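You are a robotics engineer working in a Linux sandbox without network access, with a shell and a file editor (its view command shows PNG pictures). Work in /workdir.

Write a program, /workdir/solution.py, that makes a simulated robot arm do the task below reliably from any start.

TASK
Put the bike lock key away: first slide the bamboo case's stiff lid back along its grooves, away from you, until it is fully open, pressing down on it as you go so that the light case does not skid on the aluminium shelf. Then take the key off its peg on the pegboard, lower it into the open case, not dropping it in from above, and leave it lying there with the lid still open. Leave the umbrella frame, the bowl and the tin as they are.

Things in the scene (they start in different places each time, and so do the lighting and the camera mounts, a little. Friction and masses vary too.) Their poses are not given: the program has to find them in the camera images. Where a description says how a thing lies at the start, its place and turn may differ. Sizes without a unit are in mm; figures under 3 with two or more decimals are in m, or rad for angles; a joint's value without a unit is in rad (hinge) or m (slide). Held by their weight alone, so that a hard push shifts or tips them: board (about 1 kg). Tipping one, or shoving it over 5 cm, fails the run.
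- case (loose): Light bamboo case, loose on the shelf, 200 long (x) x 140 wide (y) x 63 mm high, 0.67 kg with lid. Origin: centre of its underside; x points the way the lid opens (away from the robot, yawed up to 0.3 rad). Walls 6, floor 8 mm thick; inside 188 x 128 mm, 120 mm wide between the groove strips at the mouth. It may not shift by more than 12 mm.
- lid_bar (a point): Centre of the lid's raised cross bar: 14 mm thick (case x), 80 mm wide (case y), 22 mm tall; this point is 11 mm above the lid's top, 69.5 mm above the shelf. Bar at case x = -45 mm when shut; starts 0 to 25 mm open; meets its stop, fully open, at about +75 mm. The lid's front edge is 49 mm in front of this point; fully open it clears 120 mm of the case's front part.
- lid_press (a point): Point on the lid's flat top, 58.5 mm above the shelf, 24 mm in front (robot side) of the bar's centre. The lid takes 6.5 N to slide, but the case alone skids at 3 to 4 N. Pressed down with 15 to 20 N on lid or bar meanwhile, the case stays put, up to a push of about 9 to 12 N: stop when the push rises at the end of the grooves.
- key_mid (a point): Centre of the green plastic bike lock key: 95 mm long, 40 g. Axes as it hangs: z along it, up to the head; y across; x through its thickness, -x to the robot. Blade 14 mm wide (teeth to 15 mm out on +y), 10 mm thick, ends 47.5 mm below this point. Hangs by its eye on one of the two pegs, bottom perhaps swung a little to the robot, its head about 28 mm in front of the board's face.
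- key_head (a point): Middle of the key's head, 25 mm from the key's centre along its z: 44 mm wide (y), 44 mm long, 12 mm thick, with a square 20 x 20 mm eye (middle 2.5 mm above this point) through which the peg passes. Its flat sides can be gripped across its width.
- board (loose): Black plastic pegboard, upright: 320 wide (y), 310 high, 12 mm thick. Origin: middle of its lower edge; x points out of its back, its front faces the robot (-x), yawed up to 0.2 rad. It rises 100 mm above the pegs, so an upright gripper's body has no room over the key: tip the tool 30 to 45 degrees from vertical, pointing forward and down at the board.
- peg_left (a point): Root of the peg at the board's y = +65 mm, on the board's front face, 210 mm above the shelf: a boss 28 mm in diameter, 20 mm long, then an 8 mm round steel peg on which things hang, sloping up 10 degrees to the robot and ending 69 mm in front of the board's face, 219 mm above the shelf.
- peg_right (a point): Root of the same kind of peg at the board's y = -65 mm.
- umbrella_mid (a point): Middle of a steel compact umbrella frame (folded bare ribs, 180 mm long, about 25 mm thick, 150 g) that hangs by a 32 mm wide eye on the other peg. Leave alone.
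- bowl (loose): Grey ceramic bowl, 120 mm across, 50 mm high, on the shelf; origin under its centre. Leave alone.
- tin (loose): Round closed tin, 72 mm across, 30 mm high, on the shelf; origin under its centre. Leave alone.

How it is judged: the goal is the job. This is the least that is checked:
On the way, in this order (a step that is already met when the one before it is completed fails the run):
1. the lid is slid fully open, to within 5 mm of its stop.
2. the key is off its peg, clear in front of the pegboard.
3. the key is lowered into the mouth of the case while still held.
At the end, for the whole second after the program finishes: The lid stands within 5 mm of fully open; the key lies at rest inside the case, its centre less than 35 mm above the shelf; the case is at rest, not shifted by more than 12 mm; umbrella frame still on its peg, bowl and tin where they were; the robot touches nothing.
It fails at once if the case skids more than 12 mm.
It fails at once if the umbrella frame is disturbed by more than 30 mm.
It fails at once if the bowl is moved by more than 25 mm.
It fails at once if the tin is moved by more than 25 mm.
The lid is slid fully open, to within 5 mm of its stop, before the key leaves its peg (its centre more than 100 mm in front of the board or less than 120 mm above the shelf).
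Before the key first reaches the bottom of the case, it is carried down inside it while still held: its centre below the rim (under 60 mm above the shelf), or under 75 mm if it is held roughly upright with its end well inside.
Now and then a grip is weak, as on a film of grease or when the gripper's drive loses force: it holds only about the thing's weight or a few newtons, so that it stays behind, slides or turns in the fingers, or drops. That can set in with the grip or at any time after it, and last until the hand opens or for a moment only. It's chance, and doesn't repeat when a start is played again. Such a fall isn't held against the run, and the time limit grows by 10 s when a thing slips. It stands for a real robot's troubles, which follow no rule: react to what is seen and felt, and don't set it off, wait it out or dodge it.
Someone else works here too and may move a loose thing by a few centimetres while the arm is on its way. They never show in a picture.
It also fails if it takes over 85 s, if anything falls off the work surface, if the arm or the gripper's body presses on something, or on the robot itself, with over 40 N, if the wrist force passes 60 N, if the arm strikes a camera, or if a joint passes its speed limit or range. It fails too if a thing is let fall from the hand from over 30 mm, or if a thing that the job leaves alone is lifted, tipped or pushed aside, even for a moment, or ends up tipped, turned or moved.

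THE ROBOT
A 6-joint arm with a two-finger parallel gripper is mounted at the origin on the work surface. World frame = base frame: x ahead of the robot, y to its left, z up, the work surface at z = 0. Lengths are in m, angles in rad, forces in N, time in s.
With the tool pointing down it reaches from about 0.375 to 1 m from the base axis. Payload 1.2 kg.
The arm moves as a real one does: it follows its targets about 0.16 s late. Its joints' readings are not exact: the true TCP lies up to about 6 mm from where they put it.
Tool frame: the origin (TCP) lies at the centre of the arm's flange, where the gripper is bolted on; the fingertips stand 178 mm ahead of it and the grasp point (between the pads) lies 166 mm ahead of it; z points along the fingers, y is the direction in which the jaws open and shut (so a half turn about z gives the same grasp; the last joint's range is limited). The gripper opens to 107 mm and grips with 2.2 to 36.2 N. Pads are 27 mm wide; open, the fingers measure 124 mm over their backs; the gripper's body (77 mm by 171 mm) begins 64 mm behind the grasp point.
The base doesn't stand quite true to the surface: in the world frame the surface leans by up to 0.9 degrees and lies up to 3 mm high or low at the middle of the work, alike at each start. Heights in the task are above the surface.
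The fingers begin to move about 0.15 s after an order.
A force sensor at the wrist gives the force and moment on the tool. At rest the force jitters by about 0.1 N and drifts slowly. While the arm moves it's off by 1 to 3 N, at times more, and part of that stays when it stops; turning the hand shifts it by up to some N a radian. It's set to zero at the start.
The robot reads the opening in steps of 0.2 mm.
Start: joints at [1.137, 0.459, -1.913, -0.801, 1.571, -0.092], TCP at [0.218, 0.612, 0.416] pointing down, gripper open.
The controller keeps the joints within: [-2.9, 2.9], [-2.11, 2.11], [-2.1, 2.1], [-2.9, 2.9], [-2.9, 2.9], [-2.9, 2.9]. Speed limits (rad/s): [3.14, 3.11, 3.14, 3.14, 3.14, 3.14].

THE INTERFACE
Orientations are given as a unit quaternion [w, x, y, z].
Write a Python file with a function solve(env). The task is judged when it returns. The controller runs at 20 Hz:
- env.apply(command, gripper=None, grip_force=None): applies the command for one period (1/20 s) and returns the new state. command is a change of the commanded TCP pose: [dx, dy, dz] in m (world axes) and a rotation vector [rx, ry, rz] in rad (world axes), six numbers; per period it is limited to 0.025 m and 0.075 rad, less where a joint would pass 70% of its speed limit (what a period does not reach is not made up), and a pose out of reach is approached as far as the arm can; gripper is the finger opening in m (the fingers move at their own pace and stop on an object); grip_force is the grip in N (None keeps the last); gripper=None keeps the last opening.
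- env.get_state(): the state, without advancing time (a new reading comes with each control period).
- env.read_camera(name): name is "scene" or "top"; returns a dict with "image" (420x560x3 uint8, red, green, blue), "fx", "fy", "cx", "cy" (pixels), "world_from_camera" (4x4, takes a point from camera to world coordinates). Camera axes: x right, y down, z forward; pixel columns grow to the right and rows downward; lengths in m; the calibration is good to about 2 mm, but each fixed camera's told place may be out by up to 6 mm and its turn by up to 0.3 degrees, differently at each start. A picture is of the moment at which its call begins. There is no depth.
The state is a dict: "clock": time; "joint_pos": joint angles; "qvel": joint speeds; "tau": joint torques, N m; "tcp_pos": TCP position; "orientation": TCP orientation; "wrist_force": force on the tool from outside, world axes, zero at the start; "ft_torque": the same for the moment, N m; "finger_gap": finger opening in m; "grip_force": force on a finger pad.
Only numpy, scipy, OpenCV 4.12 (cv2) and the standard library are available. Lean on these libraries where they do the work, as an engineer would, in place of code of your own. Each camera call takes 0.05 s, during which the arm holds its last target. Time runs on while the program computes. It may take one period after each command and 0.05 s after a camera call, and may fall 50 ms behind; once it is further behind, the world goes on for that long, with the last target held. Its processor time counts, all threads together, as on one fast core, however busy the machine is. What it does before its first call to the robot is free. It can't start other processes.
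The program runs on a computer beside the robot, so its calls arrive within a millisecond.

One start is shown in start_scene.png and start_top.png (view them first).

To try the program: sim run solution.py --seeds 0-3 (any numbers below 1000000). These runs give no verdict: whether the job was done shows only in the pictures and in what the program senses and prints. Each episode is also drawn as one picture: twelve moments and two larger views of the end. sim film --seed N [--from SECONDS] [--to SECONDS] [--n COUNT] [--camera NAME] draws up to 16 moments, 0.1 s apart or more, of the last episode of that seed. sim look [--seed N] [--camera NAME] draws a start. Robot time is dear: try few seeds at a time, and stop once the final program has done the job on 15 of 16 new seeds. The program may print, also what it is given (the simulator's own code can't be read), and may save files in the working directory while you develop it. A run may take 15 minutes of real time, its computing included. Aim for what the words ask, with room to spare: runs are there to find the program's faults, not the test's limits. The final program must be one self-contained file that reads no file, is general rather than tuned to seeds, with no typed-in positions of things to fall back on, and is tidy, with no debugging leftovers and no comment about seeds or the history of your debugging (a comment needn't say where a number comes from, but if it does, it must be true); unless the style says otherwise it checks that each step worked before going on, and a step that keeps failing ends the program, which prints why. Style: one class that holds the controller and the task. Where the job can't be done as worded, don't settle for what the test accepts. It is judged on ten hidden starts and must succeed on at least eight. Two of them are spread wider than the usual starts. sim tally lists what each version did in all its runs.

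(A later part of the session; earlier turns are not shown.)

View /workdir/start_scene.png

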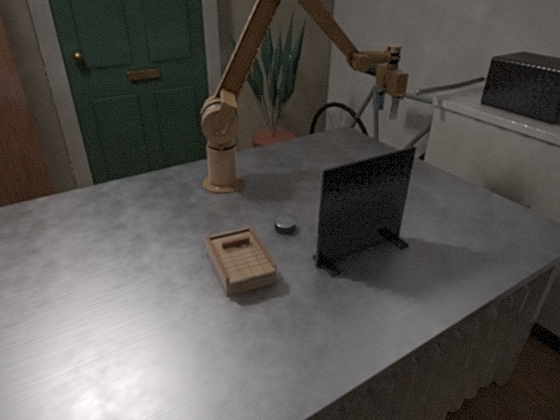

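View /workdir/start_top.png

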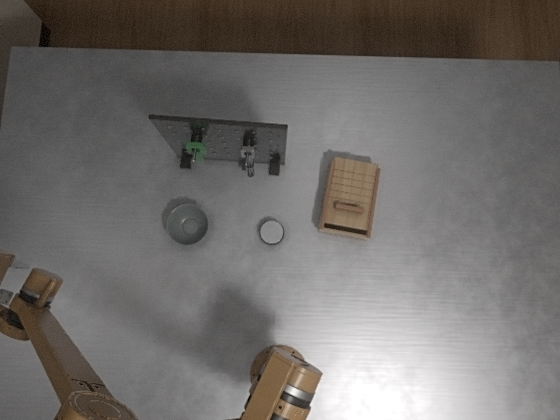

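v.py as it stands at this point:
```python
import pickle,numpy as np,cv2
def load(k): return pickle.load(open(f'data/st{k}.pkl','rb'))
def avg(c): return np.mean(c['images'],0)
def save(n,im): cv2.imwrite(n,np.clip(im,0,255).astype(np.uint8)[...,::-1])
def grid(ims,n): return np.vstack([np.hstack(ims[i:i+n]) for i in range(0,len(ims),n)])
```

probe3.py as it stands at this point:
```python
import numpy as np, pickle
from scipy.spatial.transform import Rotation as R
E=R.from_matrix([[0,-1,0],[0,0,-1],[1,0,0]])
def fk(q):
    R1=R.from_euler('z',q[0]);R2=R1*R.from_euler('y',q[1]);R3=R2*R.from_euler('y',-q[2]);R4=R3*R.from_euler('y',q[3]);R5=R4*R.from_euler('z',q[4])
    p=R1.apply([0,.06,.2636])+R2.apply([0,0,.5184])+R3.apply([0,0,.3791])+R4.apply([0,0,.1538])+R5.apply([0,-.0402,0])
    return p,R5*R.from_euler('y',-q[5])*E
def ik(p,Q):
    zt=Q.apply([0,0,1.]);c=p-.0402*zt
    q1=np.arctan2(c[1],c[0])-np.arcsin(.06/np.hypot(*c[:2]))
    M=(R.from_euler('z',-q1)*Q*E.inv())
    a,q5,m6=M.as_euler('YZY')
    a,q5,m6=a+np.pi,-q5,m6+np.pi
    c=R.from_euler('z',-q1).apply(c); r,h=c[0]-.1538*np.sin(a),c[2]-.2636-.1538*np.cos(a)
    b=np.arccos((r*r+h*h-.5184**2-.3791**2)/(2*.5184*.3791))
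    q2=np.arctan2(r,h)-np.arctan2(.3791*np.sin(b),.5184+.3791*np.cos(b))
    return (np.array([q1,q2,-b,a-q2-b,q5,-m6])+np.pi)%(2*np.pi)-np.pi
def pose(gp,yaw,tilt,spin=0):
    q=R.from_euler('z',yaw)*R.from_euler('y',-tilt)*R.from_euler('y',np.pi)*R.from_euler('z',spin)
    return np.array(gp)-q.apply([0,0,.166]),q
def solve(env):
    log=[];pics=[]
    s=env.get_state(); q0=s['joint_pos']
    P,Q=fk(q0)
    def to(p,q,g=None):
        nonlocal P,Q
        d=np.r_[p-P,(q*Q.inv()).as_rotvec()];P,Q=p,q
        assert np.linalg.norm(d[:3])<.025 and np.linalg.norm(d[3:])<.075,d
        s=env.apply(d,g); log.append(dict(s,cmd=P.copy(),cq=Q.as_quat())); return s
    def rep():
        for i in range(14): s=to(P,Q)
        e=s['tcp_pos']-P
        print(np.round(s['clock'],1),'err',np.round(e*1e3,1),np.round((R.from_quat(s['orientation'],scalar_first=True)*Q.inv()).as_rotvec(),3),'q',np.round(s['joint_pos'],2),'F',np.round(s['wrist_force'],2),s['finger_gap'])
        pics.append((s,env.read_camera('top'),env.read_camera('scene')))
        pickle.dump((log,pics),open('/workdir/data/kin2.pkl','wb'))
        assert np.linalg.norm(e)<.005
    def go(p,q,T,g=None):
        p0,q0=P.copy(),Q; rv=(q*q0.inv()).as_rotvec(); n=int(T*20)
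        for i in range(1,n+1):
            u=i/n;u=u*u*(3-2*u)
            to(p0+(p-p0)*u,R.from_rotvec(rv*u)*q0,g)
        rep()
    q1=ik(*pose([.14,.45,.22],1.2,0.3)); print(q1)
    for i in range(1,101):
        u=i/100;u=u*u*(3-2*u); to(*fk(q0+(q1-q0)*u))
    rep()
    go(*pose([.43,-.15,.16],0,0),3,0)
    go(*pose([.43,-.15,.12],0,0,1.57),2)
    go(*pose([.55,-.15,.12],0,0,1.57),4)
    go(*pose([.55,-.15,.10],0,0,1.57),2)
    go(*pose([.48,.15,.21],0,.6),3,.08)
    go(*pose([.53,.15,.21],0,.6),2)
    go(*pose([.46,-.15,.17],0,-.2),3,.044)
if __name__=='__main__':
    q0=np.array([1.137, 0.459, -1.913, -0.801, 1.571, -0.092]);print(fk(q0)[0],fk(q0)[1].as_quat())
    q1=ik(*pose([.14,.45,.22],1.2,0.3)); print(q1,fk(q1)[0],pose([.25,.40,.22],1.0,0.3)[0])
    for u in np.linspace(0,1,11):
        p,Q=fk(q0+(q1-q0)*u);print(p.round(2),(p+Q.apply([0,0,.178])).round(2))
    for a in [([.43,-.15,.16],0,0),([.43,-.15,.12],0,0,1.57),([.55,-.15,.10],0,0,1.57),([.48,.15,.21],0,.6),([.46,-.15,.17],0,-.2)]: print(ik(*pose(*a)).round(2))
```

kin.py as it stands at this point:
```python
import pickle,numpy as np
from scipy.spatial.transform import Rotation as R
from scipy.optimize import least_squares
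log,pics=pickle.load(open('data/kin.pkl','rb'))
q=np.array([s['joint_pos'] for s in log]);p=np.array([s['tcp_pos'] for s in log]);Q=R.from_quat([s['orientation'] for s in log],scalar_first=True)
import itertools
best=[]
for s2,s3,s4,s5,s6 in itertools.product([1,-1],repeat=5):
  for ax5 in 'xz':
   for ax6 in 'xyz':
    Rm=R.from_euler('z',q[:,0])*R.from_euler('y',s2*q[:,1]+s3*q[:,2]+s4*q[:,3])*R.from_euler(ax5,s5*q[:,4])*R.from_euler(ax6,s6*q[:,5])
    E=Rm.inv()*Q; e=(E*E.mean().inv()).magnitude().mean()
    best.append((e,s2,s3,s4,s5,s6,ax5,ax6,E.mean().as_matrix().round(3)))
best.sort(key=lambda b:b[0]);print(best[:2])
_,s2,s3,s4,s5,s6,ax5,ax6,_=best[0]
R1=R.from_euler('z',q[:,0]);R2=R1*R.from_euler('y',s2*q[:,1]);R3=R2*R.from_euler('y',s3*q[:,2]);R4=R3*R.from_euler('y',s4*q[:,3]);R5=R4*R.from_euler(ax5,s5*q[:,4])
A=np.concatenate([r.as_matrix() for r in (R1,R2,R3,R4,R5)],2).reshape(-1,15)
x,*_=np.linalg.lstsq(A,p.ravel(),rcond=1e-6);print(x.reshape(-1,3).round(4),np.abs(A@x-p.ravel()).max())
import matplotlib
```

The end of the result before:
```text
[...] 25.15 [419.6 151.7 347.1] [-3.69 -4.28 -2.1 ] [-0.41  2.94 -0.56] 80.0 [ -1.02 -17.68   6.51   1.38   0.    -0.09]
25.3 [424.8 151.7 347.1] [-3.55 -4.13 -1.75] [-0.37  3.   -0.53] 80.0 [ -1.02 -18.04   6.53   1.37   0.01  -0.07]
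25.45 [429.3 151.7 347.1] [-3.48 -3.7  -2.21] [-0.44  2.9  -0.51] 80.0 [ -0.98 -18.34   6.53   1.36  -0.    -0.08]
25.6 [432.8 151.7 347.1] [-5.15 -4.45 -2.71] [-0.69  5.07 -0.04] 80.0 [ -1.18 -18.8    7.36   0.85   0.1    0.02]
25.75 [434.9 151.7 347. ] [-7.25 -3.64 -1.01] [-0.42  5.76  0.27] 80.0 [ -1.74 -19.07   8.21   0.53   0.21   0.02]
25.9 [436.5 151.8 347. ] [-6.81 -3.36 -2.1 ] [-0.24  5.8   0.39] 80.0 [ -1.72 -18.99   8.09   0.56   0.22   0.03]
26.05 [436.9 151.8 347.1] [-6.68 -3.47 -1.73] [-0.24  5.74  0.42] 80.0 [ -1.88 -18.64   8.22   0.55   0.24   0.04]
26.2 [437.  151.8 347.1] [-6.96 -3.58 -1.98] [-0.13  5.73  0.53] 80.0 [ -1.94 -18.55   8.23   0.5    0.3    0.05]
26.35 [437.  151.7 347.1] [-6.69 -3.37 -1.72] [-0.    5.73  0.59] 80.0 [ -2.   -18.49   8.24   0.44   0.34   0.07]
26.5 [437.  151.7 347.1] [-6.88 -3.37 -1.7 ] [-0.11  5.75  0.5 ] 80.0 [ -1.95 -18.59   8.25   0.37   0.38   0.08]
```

```bash
cd /workdir; cat > per.py <<'E'
import itertools, cv2, numpy as np
from types import SimpleNamespace
from scipy.optimize import minimize
from scipy.spatial.transform import Rotation as Rot
def boxes(*rows): return np.array(rows,float).reshape(-1,3,2).transpose(0,2,1)/1000
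CASE_BODY=boxes((-100,100,-70,70,0,53.5),(-100,100,60,70,0,63),(-100,100,-70,-60,0,63),(-100,-94,-70,70,0,58.5))
CASE_LID=boxes((-94,100,-63,63,53.5,58.5),(-52,-38,-40,40,58.5,80.5))
BOARD=boxes((-6,6,-160,160,0,310),(-55,75,115,145,0,10),(-55,75,-145,-115,0,10))
def edge_points(bx,step=.008):
    P,T,I=[],[],[]
    for i,(lo,hi) in enumerate(bx):
        for ax in range(3):
            n=int((hi[ax]-lo[ax])/step)
            for a,b in itertools.product((lo,hi),repeat=2):
                p=np.empty((n,3));p[:,ax]=lo[ax]+(np.arange(n)+.5)/max(n,1)*(hi[ax]-lo[ax]);p[:,(ax+1)%3]=a[(ax+1)%3];p[:,(ax+2)%3]=b[(ax+2)%3]
                P.append(p);T.append(np.tile(np.eye(3)[ax],(n,1)));I.append(np.full(n,i))
    return np.vstack(P),np.vstack(T),np.concatenate(I)
def blocked(pts,eye,bx):
    d=(eye-pts)[:,None]; d=np.where(np.abs(d)<1e-9,1e-9,d)
    t0=(bx[:,0]+3e-4-pts[:,None])/d;t1=(bx[:,1]-3e-4-pts[:,None])/d
    near=np.minimum(t0,t1).max(2);far=np.maximum(t0,t1).min(2)
    return ((near<far)&(far>0)).any(1)
def view(c,img):
    g=cv2.GaussianBlur(np.log(img.astype(np.float32)+12),(0,0),.7)
    g=cv2.transform(g,np.array([[1/3,1/3,1/3],[1.5,0,-1.5],[-.75,1.5,-.75]],np.float32))
    gx,gy=cv2.Sobel(g,cv2.CV_32F,1,0,scale=1/8),cv2.Sobel(g,cv2.CV_32F,0,1,scale=1/8)
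    one=np.ones((1,3),np.float32)
    J=cv2.merge([cv2.transform(a*b,one) for a,b in((gx,gx),(gx,gy),(gy,gy))])
    T=c['world_from_camera']
    return SimpleNamespace(img=img,J=J,R=T[:3,:3],eye=T[:3,3].copy(),f=np.array([c['fx'],c['fy']]),c=np.array([c['cx'],c['cy']]))
def project(v,p):
    q=(p-v.eye)@v.R; return q[...,:2]/q[...,2:]*v.f+v.c
def unproject(v,uv,z):
    d=np.concatenate([(uv-v.c)/v.f,np.ones(np.shape(uv)[:-1]+(1,))],-1)@v.R.T
    return v.eye+d*((z-v.eye[2])/d[...,2:])
def rz(a): c,s=np.cos(a),np.sin(a);return np.array([[c,-s,0],[s,c,0],[0,0,1]])
def outline(v,fixed,sliding,pose):
    bx=np.concatenate([fixed,sliding+[pose[4],0,0]]);R=rz(pose[3])
    p,t,i=edge_points(bx)
    # crease test: drop edges flush with another box's face
    o=np.array(list(itertools.product((-1,1),repeat=3)))*4e-4
    q=p[:,None,None]+o[:,None]
    n=((q>bx[:,0])&(q<bx[:,1])).all(3).any(2).sum(1)
    keep=(n!=4)&(n!=8)&~blocked(p,(v.eye-pose[:3])@R,bx)
    p,t,m=p[keep],t[keep],(i[keep]>=len(fixed))
    w=p@R.T+pose[:3]; d=project(v,w+1e-3*t@R.T)-project(v,w); L=np.linalg.norm(d,axis=1); d/=L[:,None]
    return p-np.outer(m,[pose[4],0,0]),m,np.c_[d[:,1]**2,-2*d[:,0]*d[:,1],d[:,0]**2].astype(np.float32),L/L.sum()
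def place(o,poses):
    p,m=o[:2];x=p[:,0]+m*poses[:,4:5];c,s=np.cos(poses[:,3:4]),np.sin(poses[:,3:4])
    return np.stack([c*x-s*p[:,1]+poses[:,0:1],s*x+c*p[:,1]+poses[:,1:2],p[:,2]+poses[:,2:3]],-1)
def score(v,o,poses):
    uv=project(v,place(o,poses)).astype(np.float32)
    J=cv2.remap(v.J,uv,None,cv2.INTER_LINEAR)
    across=np.einsum('pnk,nk->pn',J,o[2]); along=J[...,0]+J[...,2]-across
    r=np.sqrt(np.maximum(across-along,0))
    return (r/(r+.05))@o[3]
def grid(*axes): return np.stack(np.meshgrid(*axes,indexing='ij'),-1).reshape(-1,len(axes))
def span(h,st): n=int(round(h/st)); return np.arange(-n,n+1)*st
def fit(v,fixed,sliding,pose,reach,turn,slide):
    pose=np.array(pose,float);best=(-1,None)
    for a in span(turn,.035):
        p=pose+[0,0,0,a,0];o=outline(v,fixed,sliding,p)
        g=p+grid(span(reach,.004),span(reach,.004),[0],[0],span(slide,.006));s=score(v,o,g)
        if s.max()>best[0]:best=(s.max(),g[s.argmax()])
    pose=best[1];o=outline(v,fixed,sliding,pose);free=[0,1,3]+[4]*(len(sliding)>0)
    B=np.diag([.002,.002,.002,.015,.003])[free]
    r=minimize(lambda x:-score(v,o,(pose+x@B)[None])[0],np.zeros(len(free)),method='Nelder-Mead',options=dict(initial_simplex=np.vstack([np.zeros(len(free)),np.eye(len(free))]),xatol=.05,fatol=1e-3))
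    return pose+r.x@B,-r.fun
def draw(v,o,pose,f=5,h=55,gain=1.4):
    uv=project(v,place(o,pose[None]))[0];c=((uv.max(0)+uv.min(0))/2).astype(int)
    M=np.array([[f,0,-f*(c[0]-h)],[0,f,-f*(c[1]-h)]],float)
    im=np.clip(cv2.warpAffine(v.img.astype(np.float32),M,(2*h*f,2*h*f),flags=cv2.INTER_CUBIC)*gain,0,255).astype(np.uint8)
    for u in (uv-c+h)*f: cv2.circle(im,tuple(np.round(u).astype(int)),1,(0,255,255),-1)
    return im
E
cat > t1.py <<'E'
import per,time
from per import *
from v import load,save,grid as G
np.set_printoptions(precision=1,suppress=True)
A=[];B=[]
for k in range(12):
    d=load(k);V={n:view(d[n],np.mean(d[n]['images'][:3],0)) for n in('top','scene')}
    t=V['top'];im=cv2.GaussianBlur(t.img.astype(np.float32),(0,0),.8)+8
    L=np.log(im);L-=np.median(L[100:330,100:460].reshape(-1,3),0)
    n,lab,st,cen=cv2.connectedComponentsWithStats(cv2.morphologyEx(((L[...,0]-L[...,2])>.25).astype(np.uint8),cv2.MORPH_CLOSE,np.ones((5,5))))
    c=[i for i in range(1,n) if 3000<st[i,4]<6000 and st[i,2]<100 and st[i,3]<110 and st[i,1]<260]
    p=unproject(t,cen[c[0]],.04);t0=time.time()
    pt,s1=fit(t,CASE_BODY,CASE_LID,[p[0],p[1],0,0,.012],.016,.35,.012)
    ps,s2=fit(V['scene'],CASE_BODY,CASE_LID,pt,.016,.03,.006)
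    print(k,len(c),pt*1e3,(ps-pt)*1e3,round(s1,2),round(s2,2),round(time.time()-t0,2))
    A+=[draw(V[n],outline(V[n],CASE_BODY,CASE_LID,q),q) for n,q in(('top',pt),('scene',ps))]
    g=L[...,1]-np.maximum(L[...,0],L[...,2]);n,lab,st,cen=cv2.connectedComponentsWithStats((g>.2).astype(np.uint8));i=1+st[1:,4].argmax()
    kp=unproject(t,cen[i],.2);E=np.zeros((0,2,3));res=[]
    for side in(-1,1):
        for a in span(.28,.035):
            o=kp-rz(a)@[-.036,side*.065,0];res.append(fit(t,BOARD,E,[o[0],o[1],0,a,0],.016,0,0)+(side,))
    pt,s1,side=max(res,key=lambda r:r[1]);ps,s2=fit(V['scene'],BOARD,E,pt,.016,.03,0)
    print('   board',side,st[i,4],pt*1e3,(ps-pt)*1e3,round(s1,2),round(s2,2),'key',(kp-pt[:3])@rz(pt[3])*1e3)
    B+=[draw(V[n],outline(V[n],BOARD,E,q),q,4,80,1.7) for n,q in(('top',pt),('scene',ps))]
save('z.png',G([A[i] for i in(0,1,2,3,4,5,14,15,12)],3));save('z2.png',G([B[i] for i in(0,1,2,3,12,13)],3))
E
python3 t1.py
```

View /workdir/z.png

View /workdir/z2.png

```text
0 1 [ 457.1 -153.     0.  -286.4   16.2] [-15.    3.5   0.  -13.1   2.1] 0.68 0.68 0.32
   board -1 229 [625.6 259.9   0.    5.9   0. ] [-12.1   2.3   0.   27.1   0. ] 0.61 0.68 key [-31.4 -65.2 200. ]
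1 1 [ 465.4 -254.1    0.   293.1   -1.3] [  5.8 -15.5   0.  -20.7   7.6] 0.65 0.69 0.29
   board 1 234 [554.2 182.9   0.    5.6   0. ] [ 13.3 -16.6   0.   36.    0. ] 0.59 0.72 key [-35.6  62.2 200. ]
2 1 [ 408.1 -314.3    0.    54.7    5.8] [-1.6  2.2  0.  24.  -0.6] 0.67 0.59 0.26
   board -1 160 [504.6 280.1   0.  104.2   0. ] [ 10.9 -12.4   0.   27.    0. ] 0.7 0.51 key [-31.7 -64.3 200. ]
3 1 [ 593.  -260.2    0.  -243.7   11. ] [ -6.7  -3.9   0.  -14.7   3.7] 0.69 0.69 0.29
   board 1 268 [613.9 291.1   0.  148.8   0. ] [-3.8 -1.8  0.   9.7  0. ] 0.65 0.56 key [-35.5  62.1 200. ]
4 1 [ 447.8 -206.8    0.  -246.4   16.9] [-1.1  3.8  0.  -7.  -4.1] 0.69 0.7 0.27
   board -1 127 [549.5 116.4   0.  -90.8   0. ] [ 2.8 -3.3  0.  32.4  0. ] 0.63 0.61 key [-26.  -62.5 200. ]
5 1 [ 548.8 -251.1    0.  -130.1   -0.5] [-3.2 -3.7  0.   3.2  3.9] 0.63 0.63 0.27
   board 1 239 [ 659.   107.2    0.  -192.7    0. ] [ 7.7 -7.6  0.  35.3  0. ] 0.59 0.71 key [-33.4  64.2 200. ]
6 1 [ 484.1 -125.7    0.  -158.3    0.9] [-11.3   6.1   0.  -12.9   6.5] 0.68 0.58 0.29
   board 1 145 [649.7 137.9   0.  125.3   0. ] [-0.2  4.4  0.   8.5  0. ] 0.75 0.5 key [-38.4  65.5 200. ]
7 1 [ 510.  -270.2    0.   -66.2   21.3] [  1.6  -0.3   0.  -14.9   4.3] 0.62 0.71 0.31
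   board 1 141 [648.9 203.6   0.   64.    0. ] [ 8.4 -5.9  0.  21.3  0. ] 0.63 0.57 key [-27.4  66.8 200. ]
8 1 [ 494.5 -295.9    0.  -200.9   10.5] [  5.4   3.9   0.  -16.6  -0.9] 0.66 0.66 0.29
   board -1 160 [617.8 209.5   0.  -42.3   0. ] [ 6.4  1.6  0.  20.   0. ] 0.58 0.61 key [-30.4 -65.1 200. ]
9 1 [ 487.3 -261.4    0.   174.7   16.4] [ 8.9 -1.   0.  -8.4  5.4] 0.68 0.6 0.28
   board 1 191 [ 584.9  253.8    0.  -160.4    0. ] [ 23.5 -14.6   0.   55.    0. ] 0.64 0.59 key [-29.6  65.9 200. ]
10 1 [ 487.2 -121.     0.   157.7   18.6] [-3.9  0.1  0.  15.9 -5.4] 0.63 0.62 0.28
   board -1 231 [ 631.4  286.1    0.  -195.1    0. ] [-9.6 -1.9  0.  39.6  0. ] 0.52 0.76 key [-35.3 -64.6 200. ]
11 1 [ 548.4 -279.7    0.  -283.5    0.5] [ 0.4 -6.8  0.  -2.2  2.3] 0.66 0.71 0.32
   board -1 153 [641.6 151.4   0.  182.4   0. ] [  7.5 -13.2   0.    7.2   0. ] 0.63 0.57 key [-29.7 -64.2 200. ]
```

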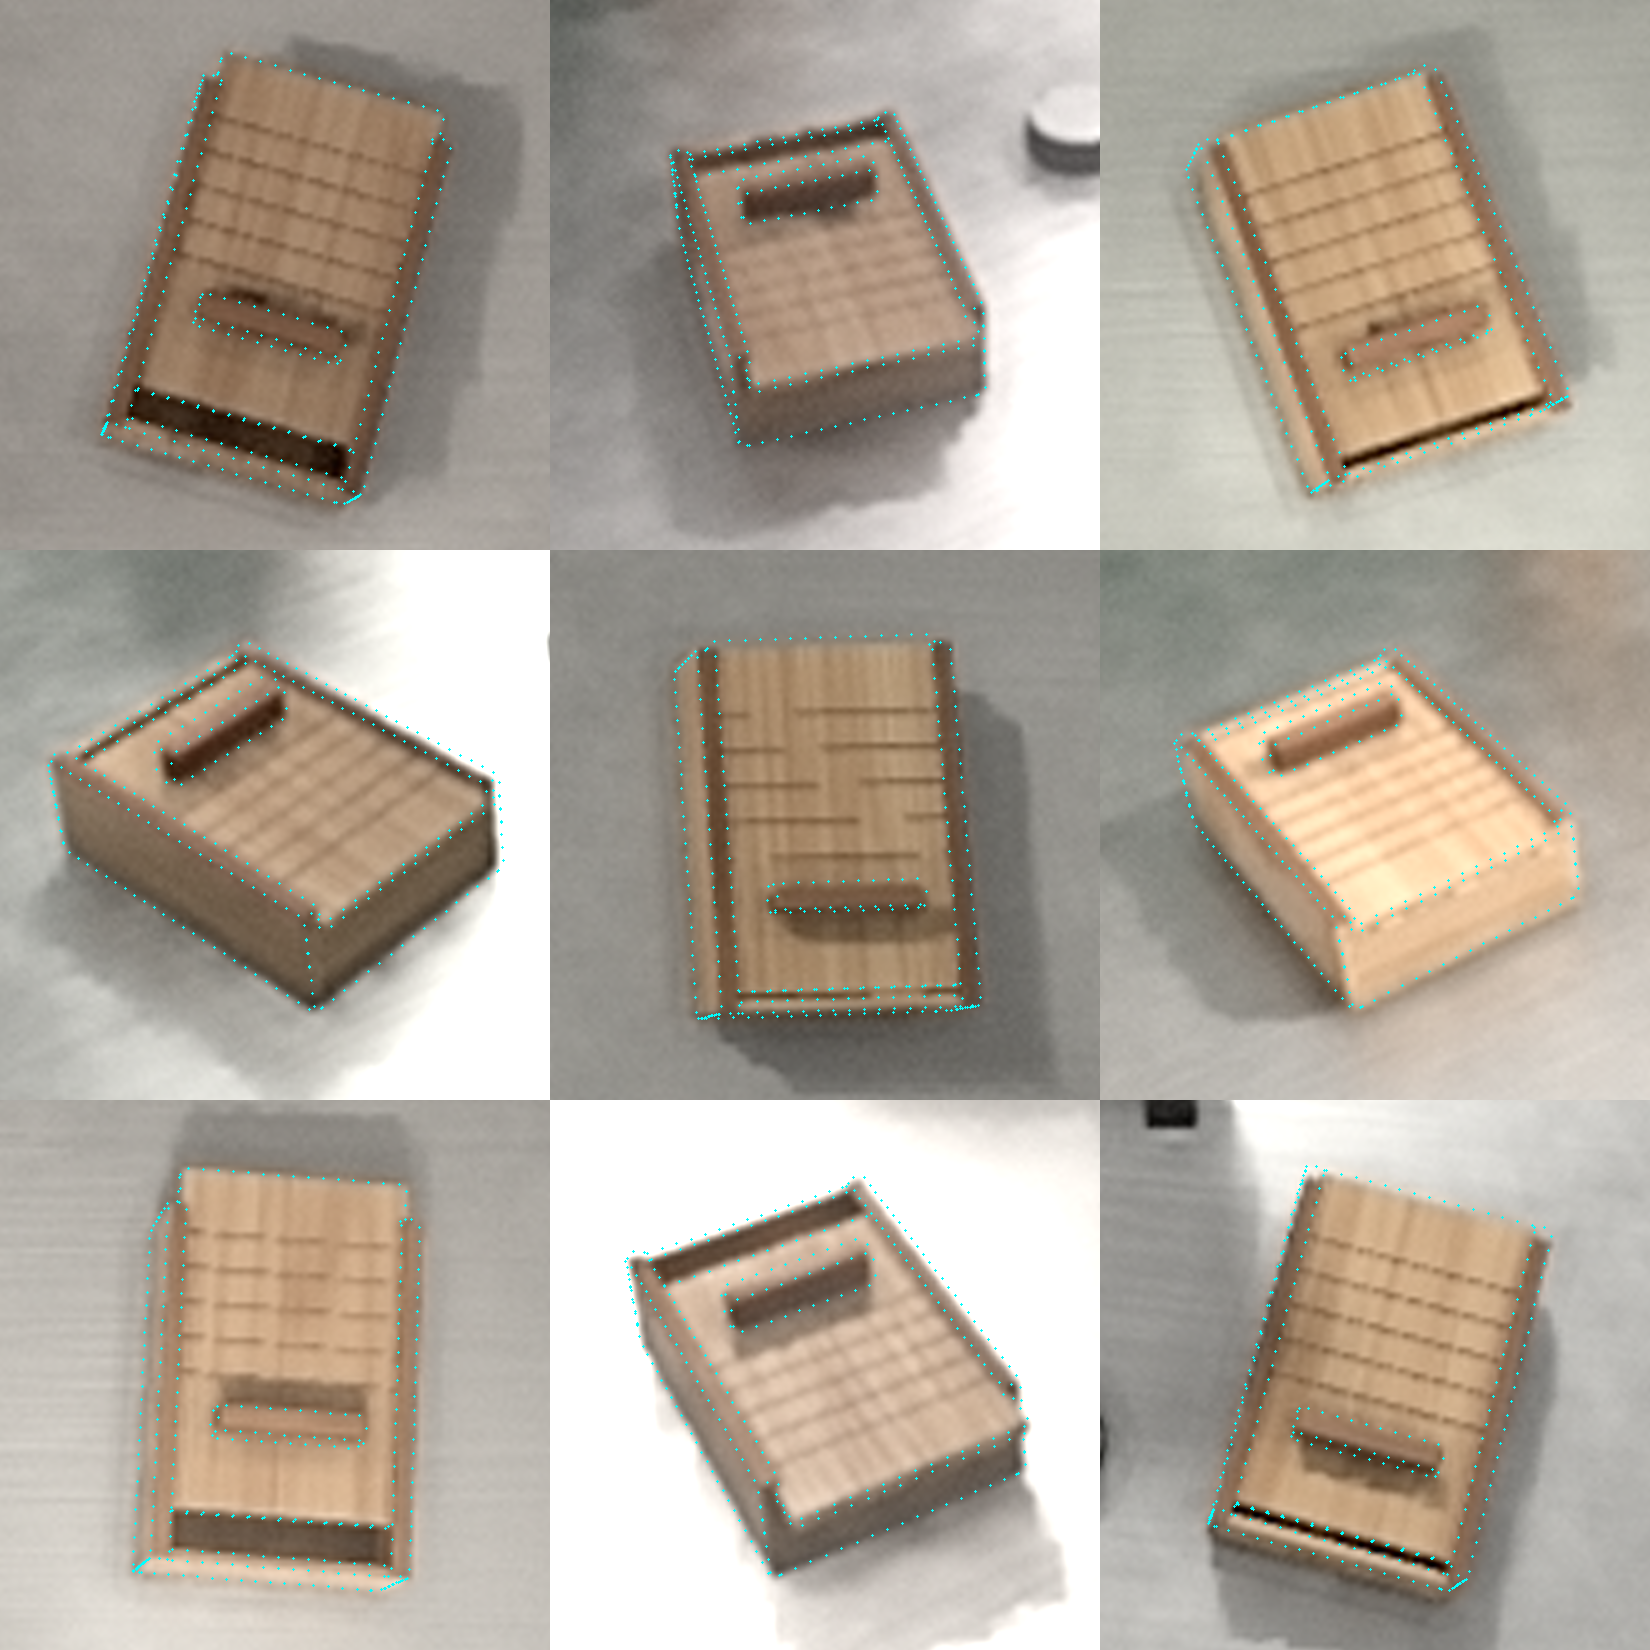

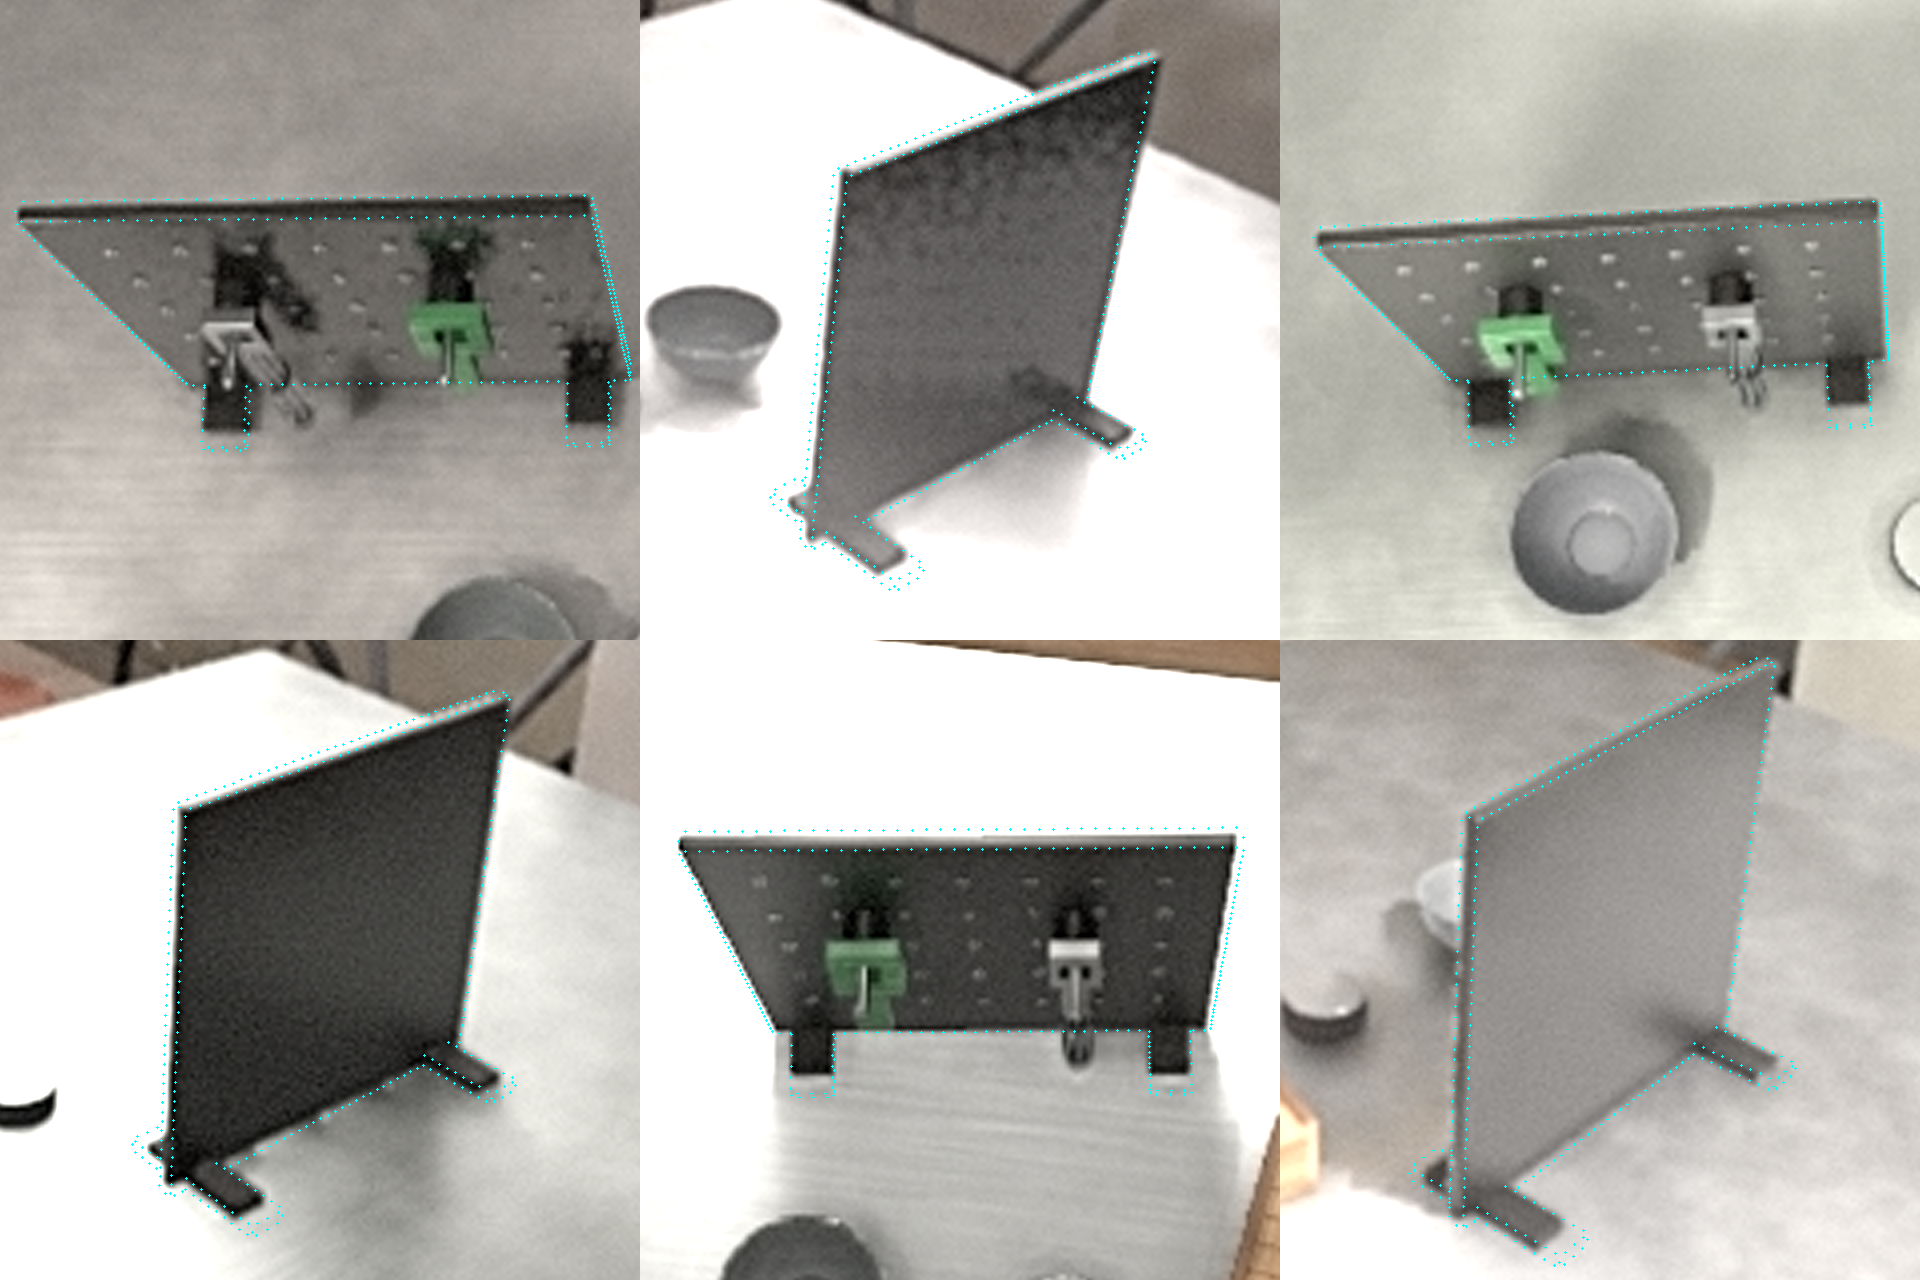

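```bash
cd /workdir; python3 - <<'E'
s=open('per.py').read()
s=s.replace("""    g=cv2.GaussianBlur(np.log(img.astype(np.float32)+12),(0,0),.7)
""","""    g=cv2.GaussianBlur(img.astype(np.float32),(0,0),.6)
    lum=cv2.blur(g.mean(2),(9,9))+15
""").replace("for a,b in((gx,gx),(gx,gy),(gy,gy))])","for a,b in((gx,gx),(gx,gy),(gy,gy))])/(lum**2)[...,None]")
s=s.replace("(-55,75,115,145,0,10),(-55,75,-145,-115,0,10)","(-40,60,115,145,0,10),(-40,60,-145,-115,0,10)")
s=s.replace("q=(p-v.eye)@v.R; return q[...,:2]/q[...,2:]*v.f+v.c","q=(p-v.eye)@v.R; u=q[...,:2]/q[...,2:]; return u*(1+v.k*(u*u).sum(-1,keepdims=True))*v.f+v.c").replace("img=img,","img=img,k=0,")
open('per.py','w').write(s)
s=open('t1.py').read()
s=s.replace("A=[];B=[]","A=[];B=[];S=[]").replace("    A+=","    S+=[(k,'top','c',pt),(k,'scene','c',ps)]\n    A+=").replace("    B+=","    S+=[(k,'top','b',pt),(k,'scene','b',ps)]\n    B+=")+"\nimport pickle;pickle.dump(S,open('data/fits.pkl','wb'))"
open('t1.py','w').write(s)
E
python3 t1.py
cat > t2.py <<'E'
from per import *
import pickle
from v import load
from scipy.optimize import least_squares
from scipy.ndimage import map_coordinates
np.set_printoptions(precision=2,suppress=True,linewidth=170)
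S=pickle.load(open('data/fits.pkl','rb'));E=np.zeros((0,2,3))
V={}
for k in range(12):
    d=load(k)
    for n in('top','scene'):V[k,n]=view(d[n],np.mean(d[n]['images'],0))
# globals: tiltx tilty ktop kscene z0 | foot x0 x1 h y0 y1| lid rear, wall h
def model(g,w):
    if w=='b': return boxes((-6,6,-160,160,0,310),(-40+g[4],60+g[5],115+g[7],145+g[8],0,10+g[6]),(-40+g[4],60+g[5],-145-g[8],-115-g[7],0,10+g[6])),E
    return boxes((-100,100,-70,70,0,53.5),(-100,100,60,70,0,63),(-100,100,-70,-60,0,63),(-100,-94,-70,70,0,58.5+g[10])),boxes((-94,100+g[9],-63,63,53.5,58.5),(-52,-38,-40,40,58.5,80.5))
import copy
def total(g,P,it):
    t=0;out=[]
    for (k,n,w,_),p in zip(S,P):
        v=copy.copy(V[k,n]);v.k=g[2+(n=='scene')]*.01
        T=Rot.from_rotvec([g[0]*.002,g[1]*.002,0]).as_matrix();c=np.array([.55,0,0])
        v.R=T.T@v.R;v.eye=T.T@(v.eye-c)+c
        q,s=fit(v,*model(g,w),p,0,0,0);t+=s;out.append(q)
    return t/len(S),out
g=np.zeros(11);P=[s[3] for s in S];b,P=total(g,P,0)
for rep in range(2):
  for i in range(11):
    ds=[-4,-2,0,2,4];r=[total(g+np.eye(11)[i]*d,P,0) for d in ds];j=np.argmax([x[0] for x in r]);g[i]+=ds[j];P=r[j][1]
    print(i,g[i],np.array([x[0] for x in r])*100)
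P=np.array(P)*1e3
print((P[1::2]-P[::2]).reshape(12,10))
E
time python3 t2.py
```

```text
0 1 [ 456.7 -153.1    0.  -292.    17.1] [-15.7   3.9   0.   -6.3   2.3] 0.66 0.66 0.37
   board -1 229 [625.5 259.6   0.    4.1   0. ] [-9.9  2.6  0.  13.1  0. ] 0.66 0.73 key [-31.2 -64.9 200. ]
1 1 [ 467.6 -255.1    0.   280.1   -3. ] [  3.7 -14.1   0.  -18.7   9.9] 0.62 0.67 0.36
   board 1 234 [554.  183.    0.    7.4   0. ] [ 13.7 -17.    0.   28.1   0. ] 0.65 0.76 key [-35.3  62.2 200. ]
2 1 [ 408.9 -314.5    0.    47.1    4.8] [-1.7  3.2  0.  18.7  0.9] 0.68 0.6 0.32
   board -1 160 [504.2 280.5   0.  102.3   0. ] [  9.8 -11.3   0.   26.3   0. ] 0.75 0.54 key [-31.1 -64.8 200. ]
3 1 [ 592.6 -260.8    0.  -247.3   11.8] [ -6.7  -2.9   0.  -12.2   3.6] 0.66 0.68 0.34
   board 1 268 [612.5 290.9   0.  142.4   0. ] [-3.4 -0.8  0.  14.7  0. ] 0.7 0.58 key [-34.6  61.9 200. ]
4 1 [ 448.3 -206.7    0.  -241.    16.5] [ -3.3   4.5   0.  -15.2  -1.9] 0.68 0.69 0.33
   board -1 127 [549.9 116.7   0.  -86.5   0. ] [ 5.7 -6.3  0.  26.4  0. ] 0.68 0.64 key [-26.7 -62.7 200. ]
5 1 [ 549.4 -251.3    0.  -136.4   -1.2] [-2.8 -3.5  0.   5.9  3.7] 0.62 0.62 0.32
   board 1 239 [ 659.1  107.1    0.  -193.2    0. ] [ 5.8 -6.1  0.  27.1  0. ] 0.64 0.74 key [-33.5  64.3 200. ]
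6 1 [ 484.  -126.2    0.  -153.5    0.7] [-13.8   9.2   0.   -9.1   9. ] 0.67 0.58 0.32
   board 1 145 [649.4 138.8   0.  118.8   0. ] [-2.2  6.6  0.   8.1  0. ] 0.81 0.54 key [-38.6  64.4 200. ]
7 1 [ 512.3 -270.9    0.   -67.7   19.3] [  0.2   0.7   0.  -11.5   5. ] 0.61 0.69 0.34
   board 1 141 [648.9 203.5   0.   65.5   0. ] [ 6.5 -4.3  0.  16.2  0. ] 0.69 0.6 key [-27.3  67.  200. ]
8 1 [ 494.4 -296.2    0.  -216.    10.4] [ 5.4  3.6  0.  -4.  -1.3] 0.64 0.64 0.34
   board -1 160 [617.1 209.3   0.  -43.4   0. ] [ 7.2  2.1  0.  18.   0. ] 0.64 0.65 key [-29.7 -64.8 200. ]
9 1 [ 486.1 -262.4    0.   169.6   17.4] [ 9.   0.4  0.  -0.1  5.5] 0.66 0.6 0.33
   board 1 191 [ 585.2  254.2    0.  -160.     0. ] [ 24.2 -16.3   0.   58.6   0. ] 0.71 0.61 key [-29.8  65.4 200. ]
10 1 [ 487.7 -118.6    0.   165.7   17.4] [-10.2   0.4   0.    3.5  -0.5] 0.62 0.61 0.35
   board -1 231 [ 631.   285.5    0.  -193.1    0. ] [-9.8 -1.2  0.  26.8  0. ] 0.55 0.8 key [-35.1 -63.9 200. ]
11 1 [ 548.  -281.     0.  -277.5   -1.5] [ 0.6 -5.1  0.  -5.6  5.3] 0.65 0.7 0.36
   board -1 153 [640.1 150.8   0.  174.4   0. ] [  8.2 -12.2   0.    7.2   0. ] 0.69 0.6 key [-27.5 -64.1 200. ]
0 -4.0 [65.78 65.7  65.49 65.21 64.91]
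1 2.0 [65.21 65.54 65.79 65.9  65.89]
2 -4.0 [66.11 66.01 65.89 65.71 65.46]
3 -4.0 [66.32 66.23 66.14 66.02 65.87]
4 0.0 [65.99 66.34 66.34 66.34 66.17]
5 -2.0 [66.33 66.41 66.35 66.32 66.25]
6 -4.0 [66.59 66.41 66.41 66.31 66.19]
7 -2.0 [66.44 66.61 66.6  66.27 65.93]
8 2.0 [65.9  66.36 66.62 66.69 66.59]
9 -2.0 [66.76 66.77 66.69 66.5  66.27]
10 2.0 [66.77 66.8  66.83 66.89 66.87]
0 -4.0 [66.45 66.73 66.88 66.83 66.75]
1 2.0 [66.38 66.69 66.88 66.86 66.72]
2 -6.0 [66.87 66.9  66.89 66.76 66.6 ]
3 -8.0 [67.07 66.98 66.92 66.81 66.68]
4 0.0 [66.64 67.03 67.08 66.86 66.48]
5 -2.0 [66.75 66.95 67.08 67.01 66.97]
6 -4.0 [66.89 67.   67.09 66.91 66.77]
7 0.0 [66.43 66.87 67.09 67.09 66.78]
8 2.0 [66.74 66.99 67.09 67.01 66.63]
9 -4.0 [66.96 67.1  67.09 66.98 66.83]
10 2.0 [66.97 67.01 67.08 67.07 67.05]
[[-12.35   2.39   0.    -5.7    2.58 -14.85   7.38   0.     1.16   0.  ]
 [  9.96 -18.38   0.     4.11   8.15  11.04 -15.22   0.    25.33   0.  ]
 [  4.68  -0.58   0.    24.78   2.37   6.13  -6.89   0.    14.84   0.  ]
 [  0.21  -6.71   0.    11.68   1.47  -7.54   1.21   0.     7.04   0.  ]
 [ -1.27   2.49   0.    -1.46   1.47   0.98  -2.77   0.    27.08   0.  ]
 [  1.08  -6.74   0.    13.04   5.62   3.91  -5.33   0.    26.02   0.  ]
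 [-14.55   7.89   0.     4.45  13.67  -2.27   6.68   0.    10.91   0.  ]
 [  5.24  -3.17   0.   -11.1    4.69   3.44  -0.68   0.    17.44   0.  ]
 [ 10.6    0.15   0.     5.73  -0.13   5.4    3.48   0.    12.     0.  ]
 [ 13.44  -2.83   0.     3.28   7.09  19.22  -9.89   0.    26.54   0.  ]
 [-10.66   2.11   0.     1.95   4.27 -11.51   2.61   0.    -1.48   0.  ]
 [  4.85  -6.19   0.   -15.66   4.47   5.54  -7.25   0.    16.85   0.  ]]

real	0m45.627s
user	0m45.934s
sys	0m0.224s
```

```bash
cd /workdir; cat > t3.py <<'E'
from per import *
from v import load
for k in (0,2,4,5,7,8,11):
    d=load(k)['top'];im=np.mean(d['images'],0);v=view(d,im);g=cv2.GaussianBlur(im[...,2],(0,0),.8)
    gy=np.gradient(g,axis=0)[:90];xs=np.arange(60,530);j=gy[:,xs].argmax(0).clip(1,88)
    a,b,c=[gy[j+o,xs] for o in(-1,0,1)];y=j+.5*(a-c)/(a-2*b+c)
    m=np.ones(len(xs),bool)
    for t in(20,8,3,1,.6,.6):
        p=np.polyfit((xs[m]-281)/452,(y[m]-208)/452,2);m=abs(np.polyval(p,(xs-281)/452)*452+208-y)<t
    print(k,m.mean().round(2),'k',(p[0]/p[2]).round(4))
E
python3 t3.py
```

```text
0 1.0 k 0.0034
2 1.0 k 0.0023
4 1.0 k -0.0002
5 1.0 k 0.0024
7 1.0 k 0.0013
8 1.0 k 0.0019
11 1.0 k 0.0029
```

```bash
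cd /workdir; cat > t4.py <<'E'
from per import *
import pickle
from v import save,grid as G
log,pics=pickle.load(open('data/kin2.pkl','rb'))
l0,p0=pickle.load(open('data/kin.pkl','rb'))
def ry(a): return Rot.from_euler('y',a).as_matrix()
def balls(q):
    R1=rz(q[0]);R2=R1@ry(q[1]);R3=R2@ry(-q[2]);R4=R3@ry(q[3]);R5=R4@rz(q[4])
    s=np.array([0,0,.2636]);e=s+R2[:,2]*.5184;w=e+R3[:,2]*.3791;y=R1[:,1];h=w+R4[:,2]*.1538+.06*y
    L=[(s+.06*y,e+.06*y,.035),(e,e+.11*y,.065),(e-.005*y,w-.005*y,.03),(w-.04*y,w+.06*y,.04),(w+.06*y,h,.03),(h+.04*R5[:,1],h-.04*R5[:,1],.03)]
    return [(a+(b-a)*u,r) for a,b,r in L for u in np.linspace(0,1,2+int(np.linalg.norm(b-a)/.06))]
ims=[]
for s,t,sc in (pics[2],pics[6],p0[2],pics[7]):
  for c in(t,sc):
    v=view(c,c['image']);im=cv2.resize(np.clip(c['image']*1.5,0,255).astype(np.uint8),None,fx=3,fy=3,interpolation=cv2.INTER_CUBIC)
    for p,r in balls(s['joint_pos']):
        cv2.circle(im,tuple((project(v,p)*3+1).astype(int)),int(3*r*v.f[0]/((p-v.eye)@v.R[:,2])),(0,255,255),1)
    Q=Rot.from_quat(s['orientation'],scalar_first=True).as_matrix();g=s['finger_gap']*500
    P=edge_points(boxes((-38.5,38.5,-85.5,85.5,10,102),(-13.5,13.5,g,g+8.5,102,178),(-13.5,13.5,-g-8.5,-g,102,178)))[0]
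    for u in project(v,P@Q.T+s['tcp_pos']):cv2.circle(im,tuple((u*3+1).astype(int)),1,(255,0,0),-1)
    u=(project(v,s['tcp_pos'])*3).astype(int).clip(300,None);ims.append(im[u[1]-300:u[1]+340,u[0]-250:u[0]+250])
save('z.png',G(ims,4))
E
python3 t4.py
```

View /workdir/z.png

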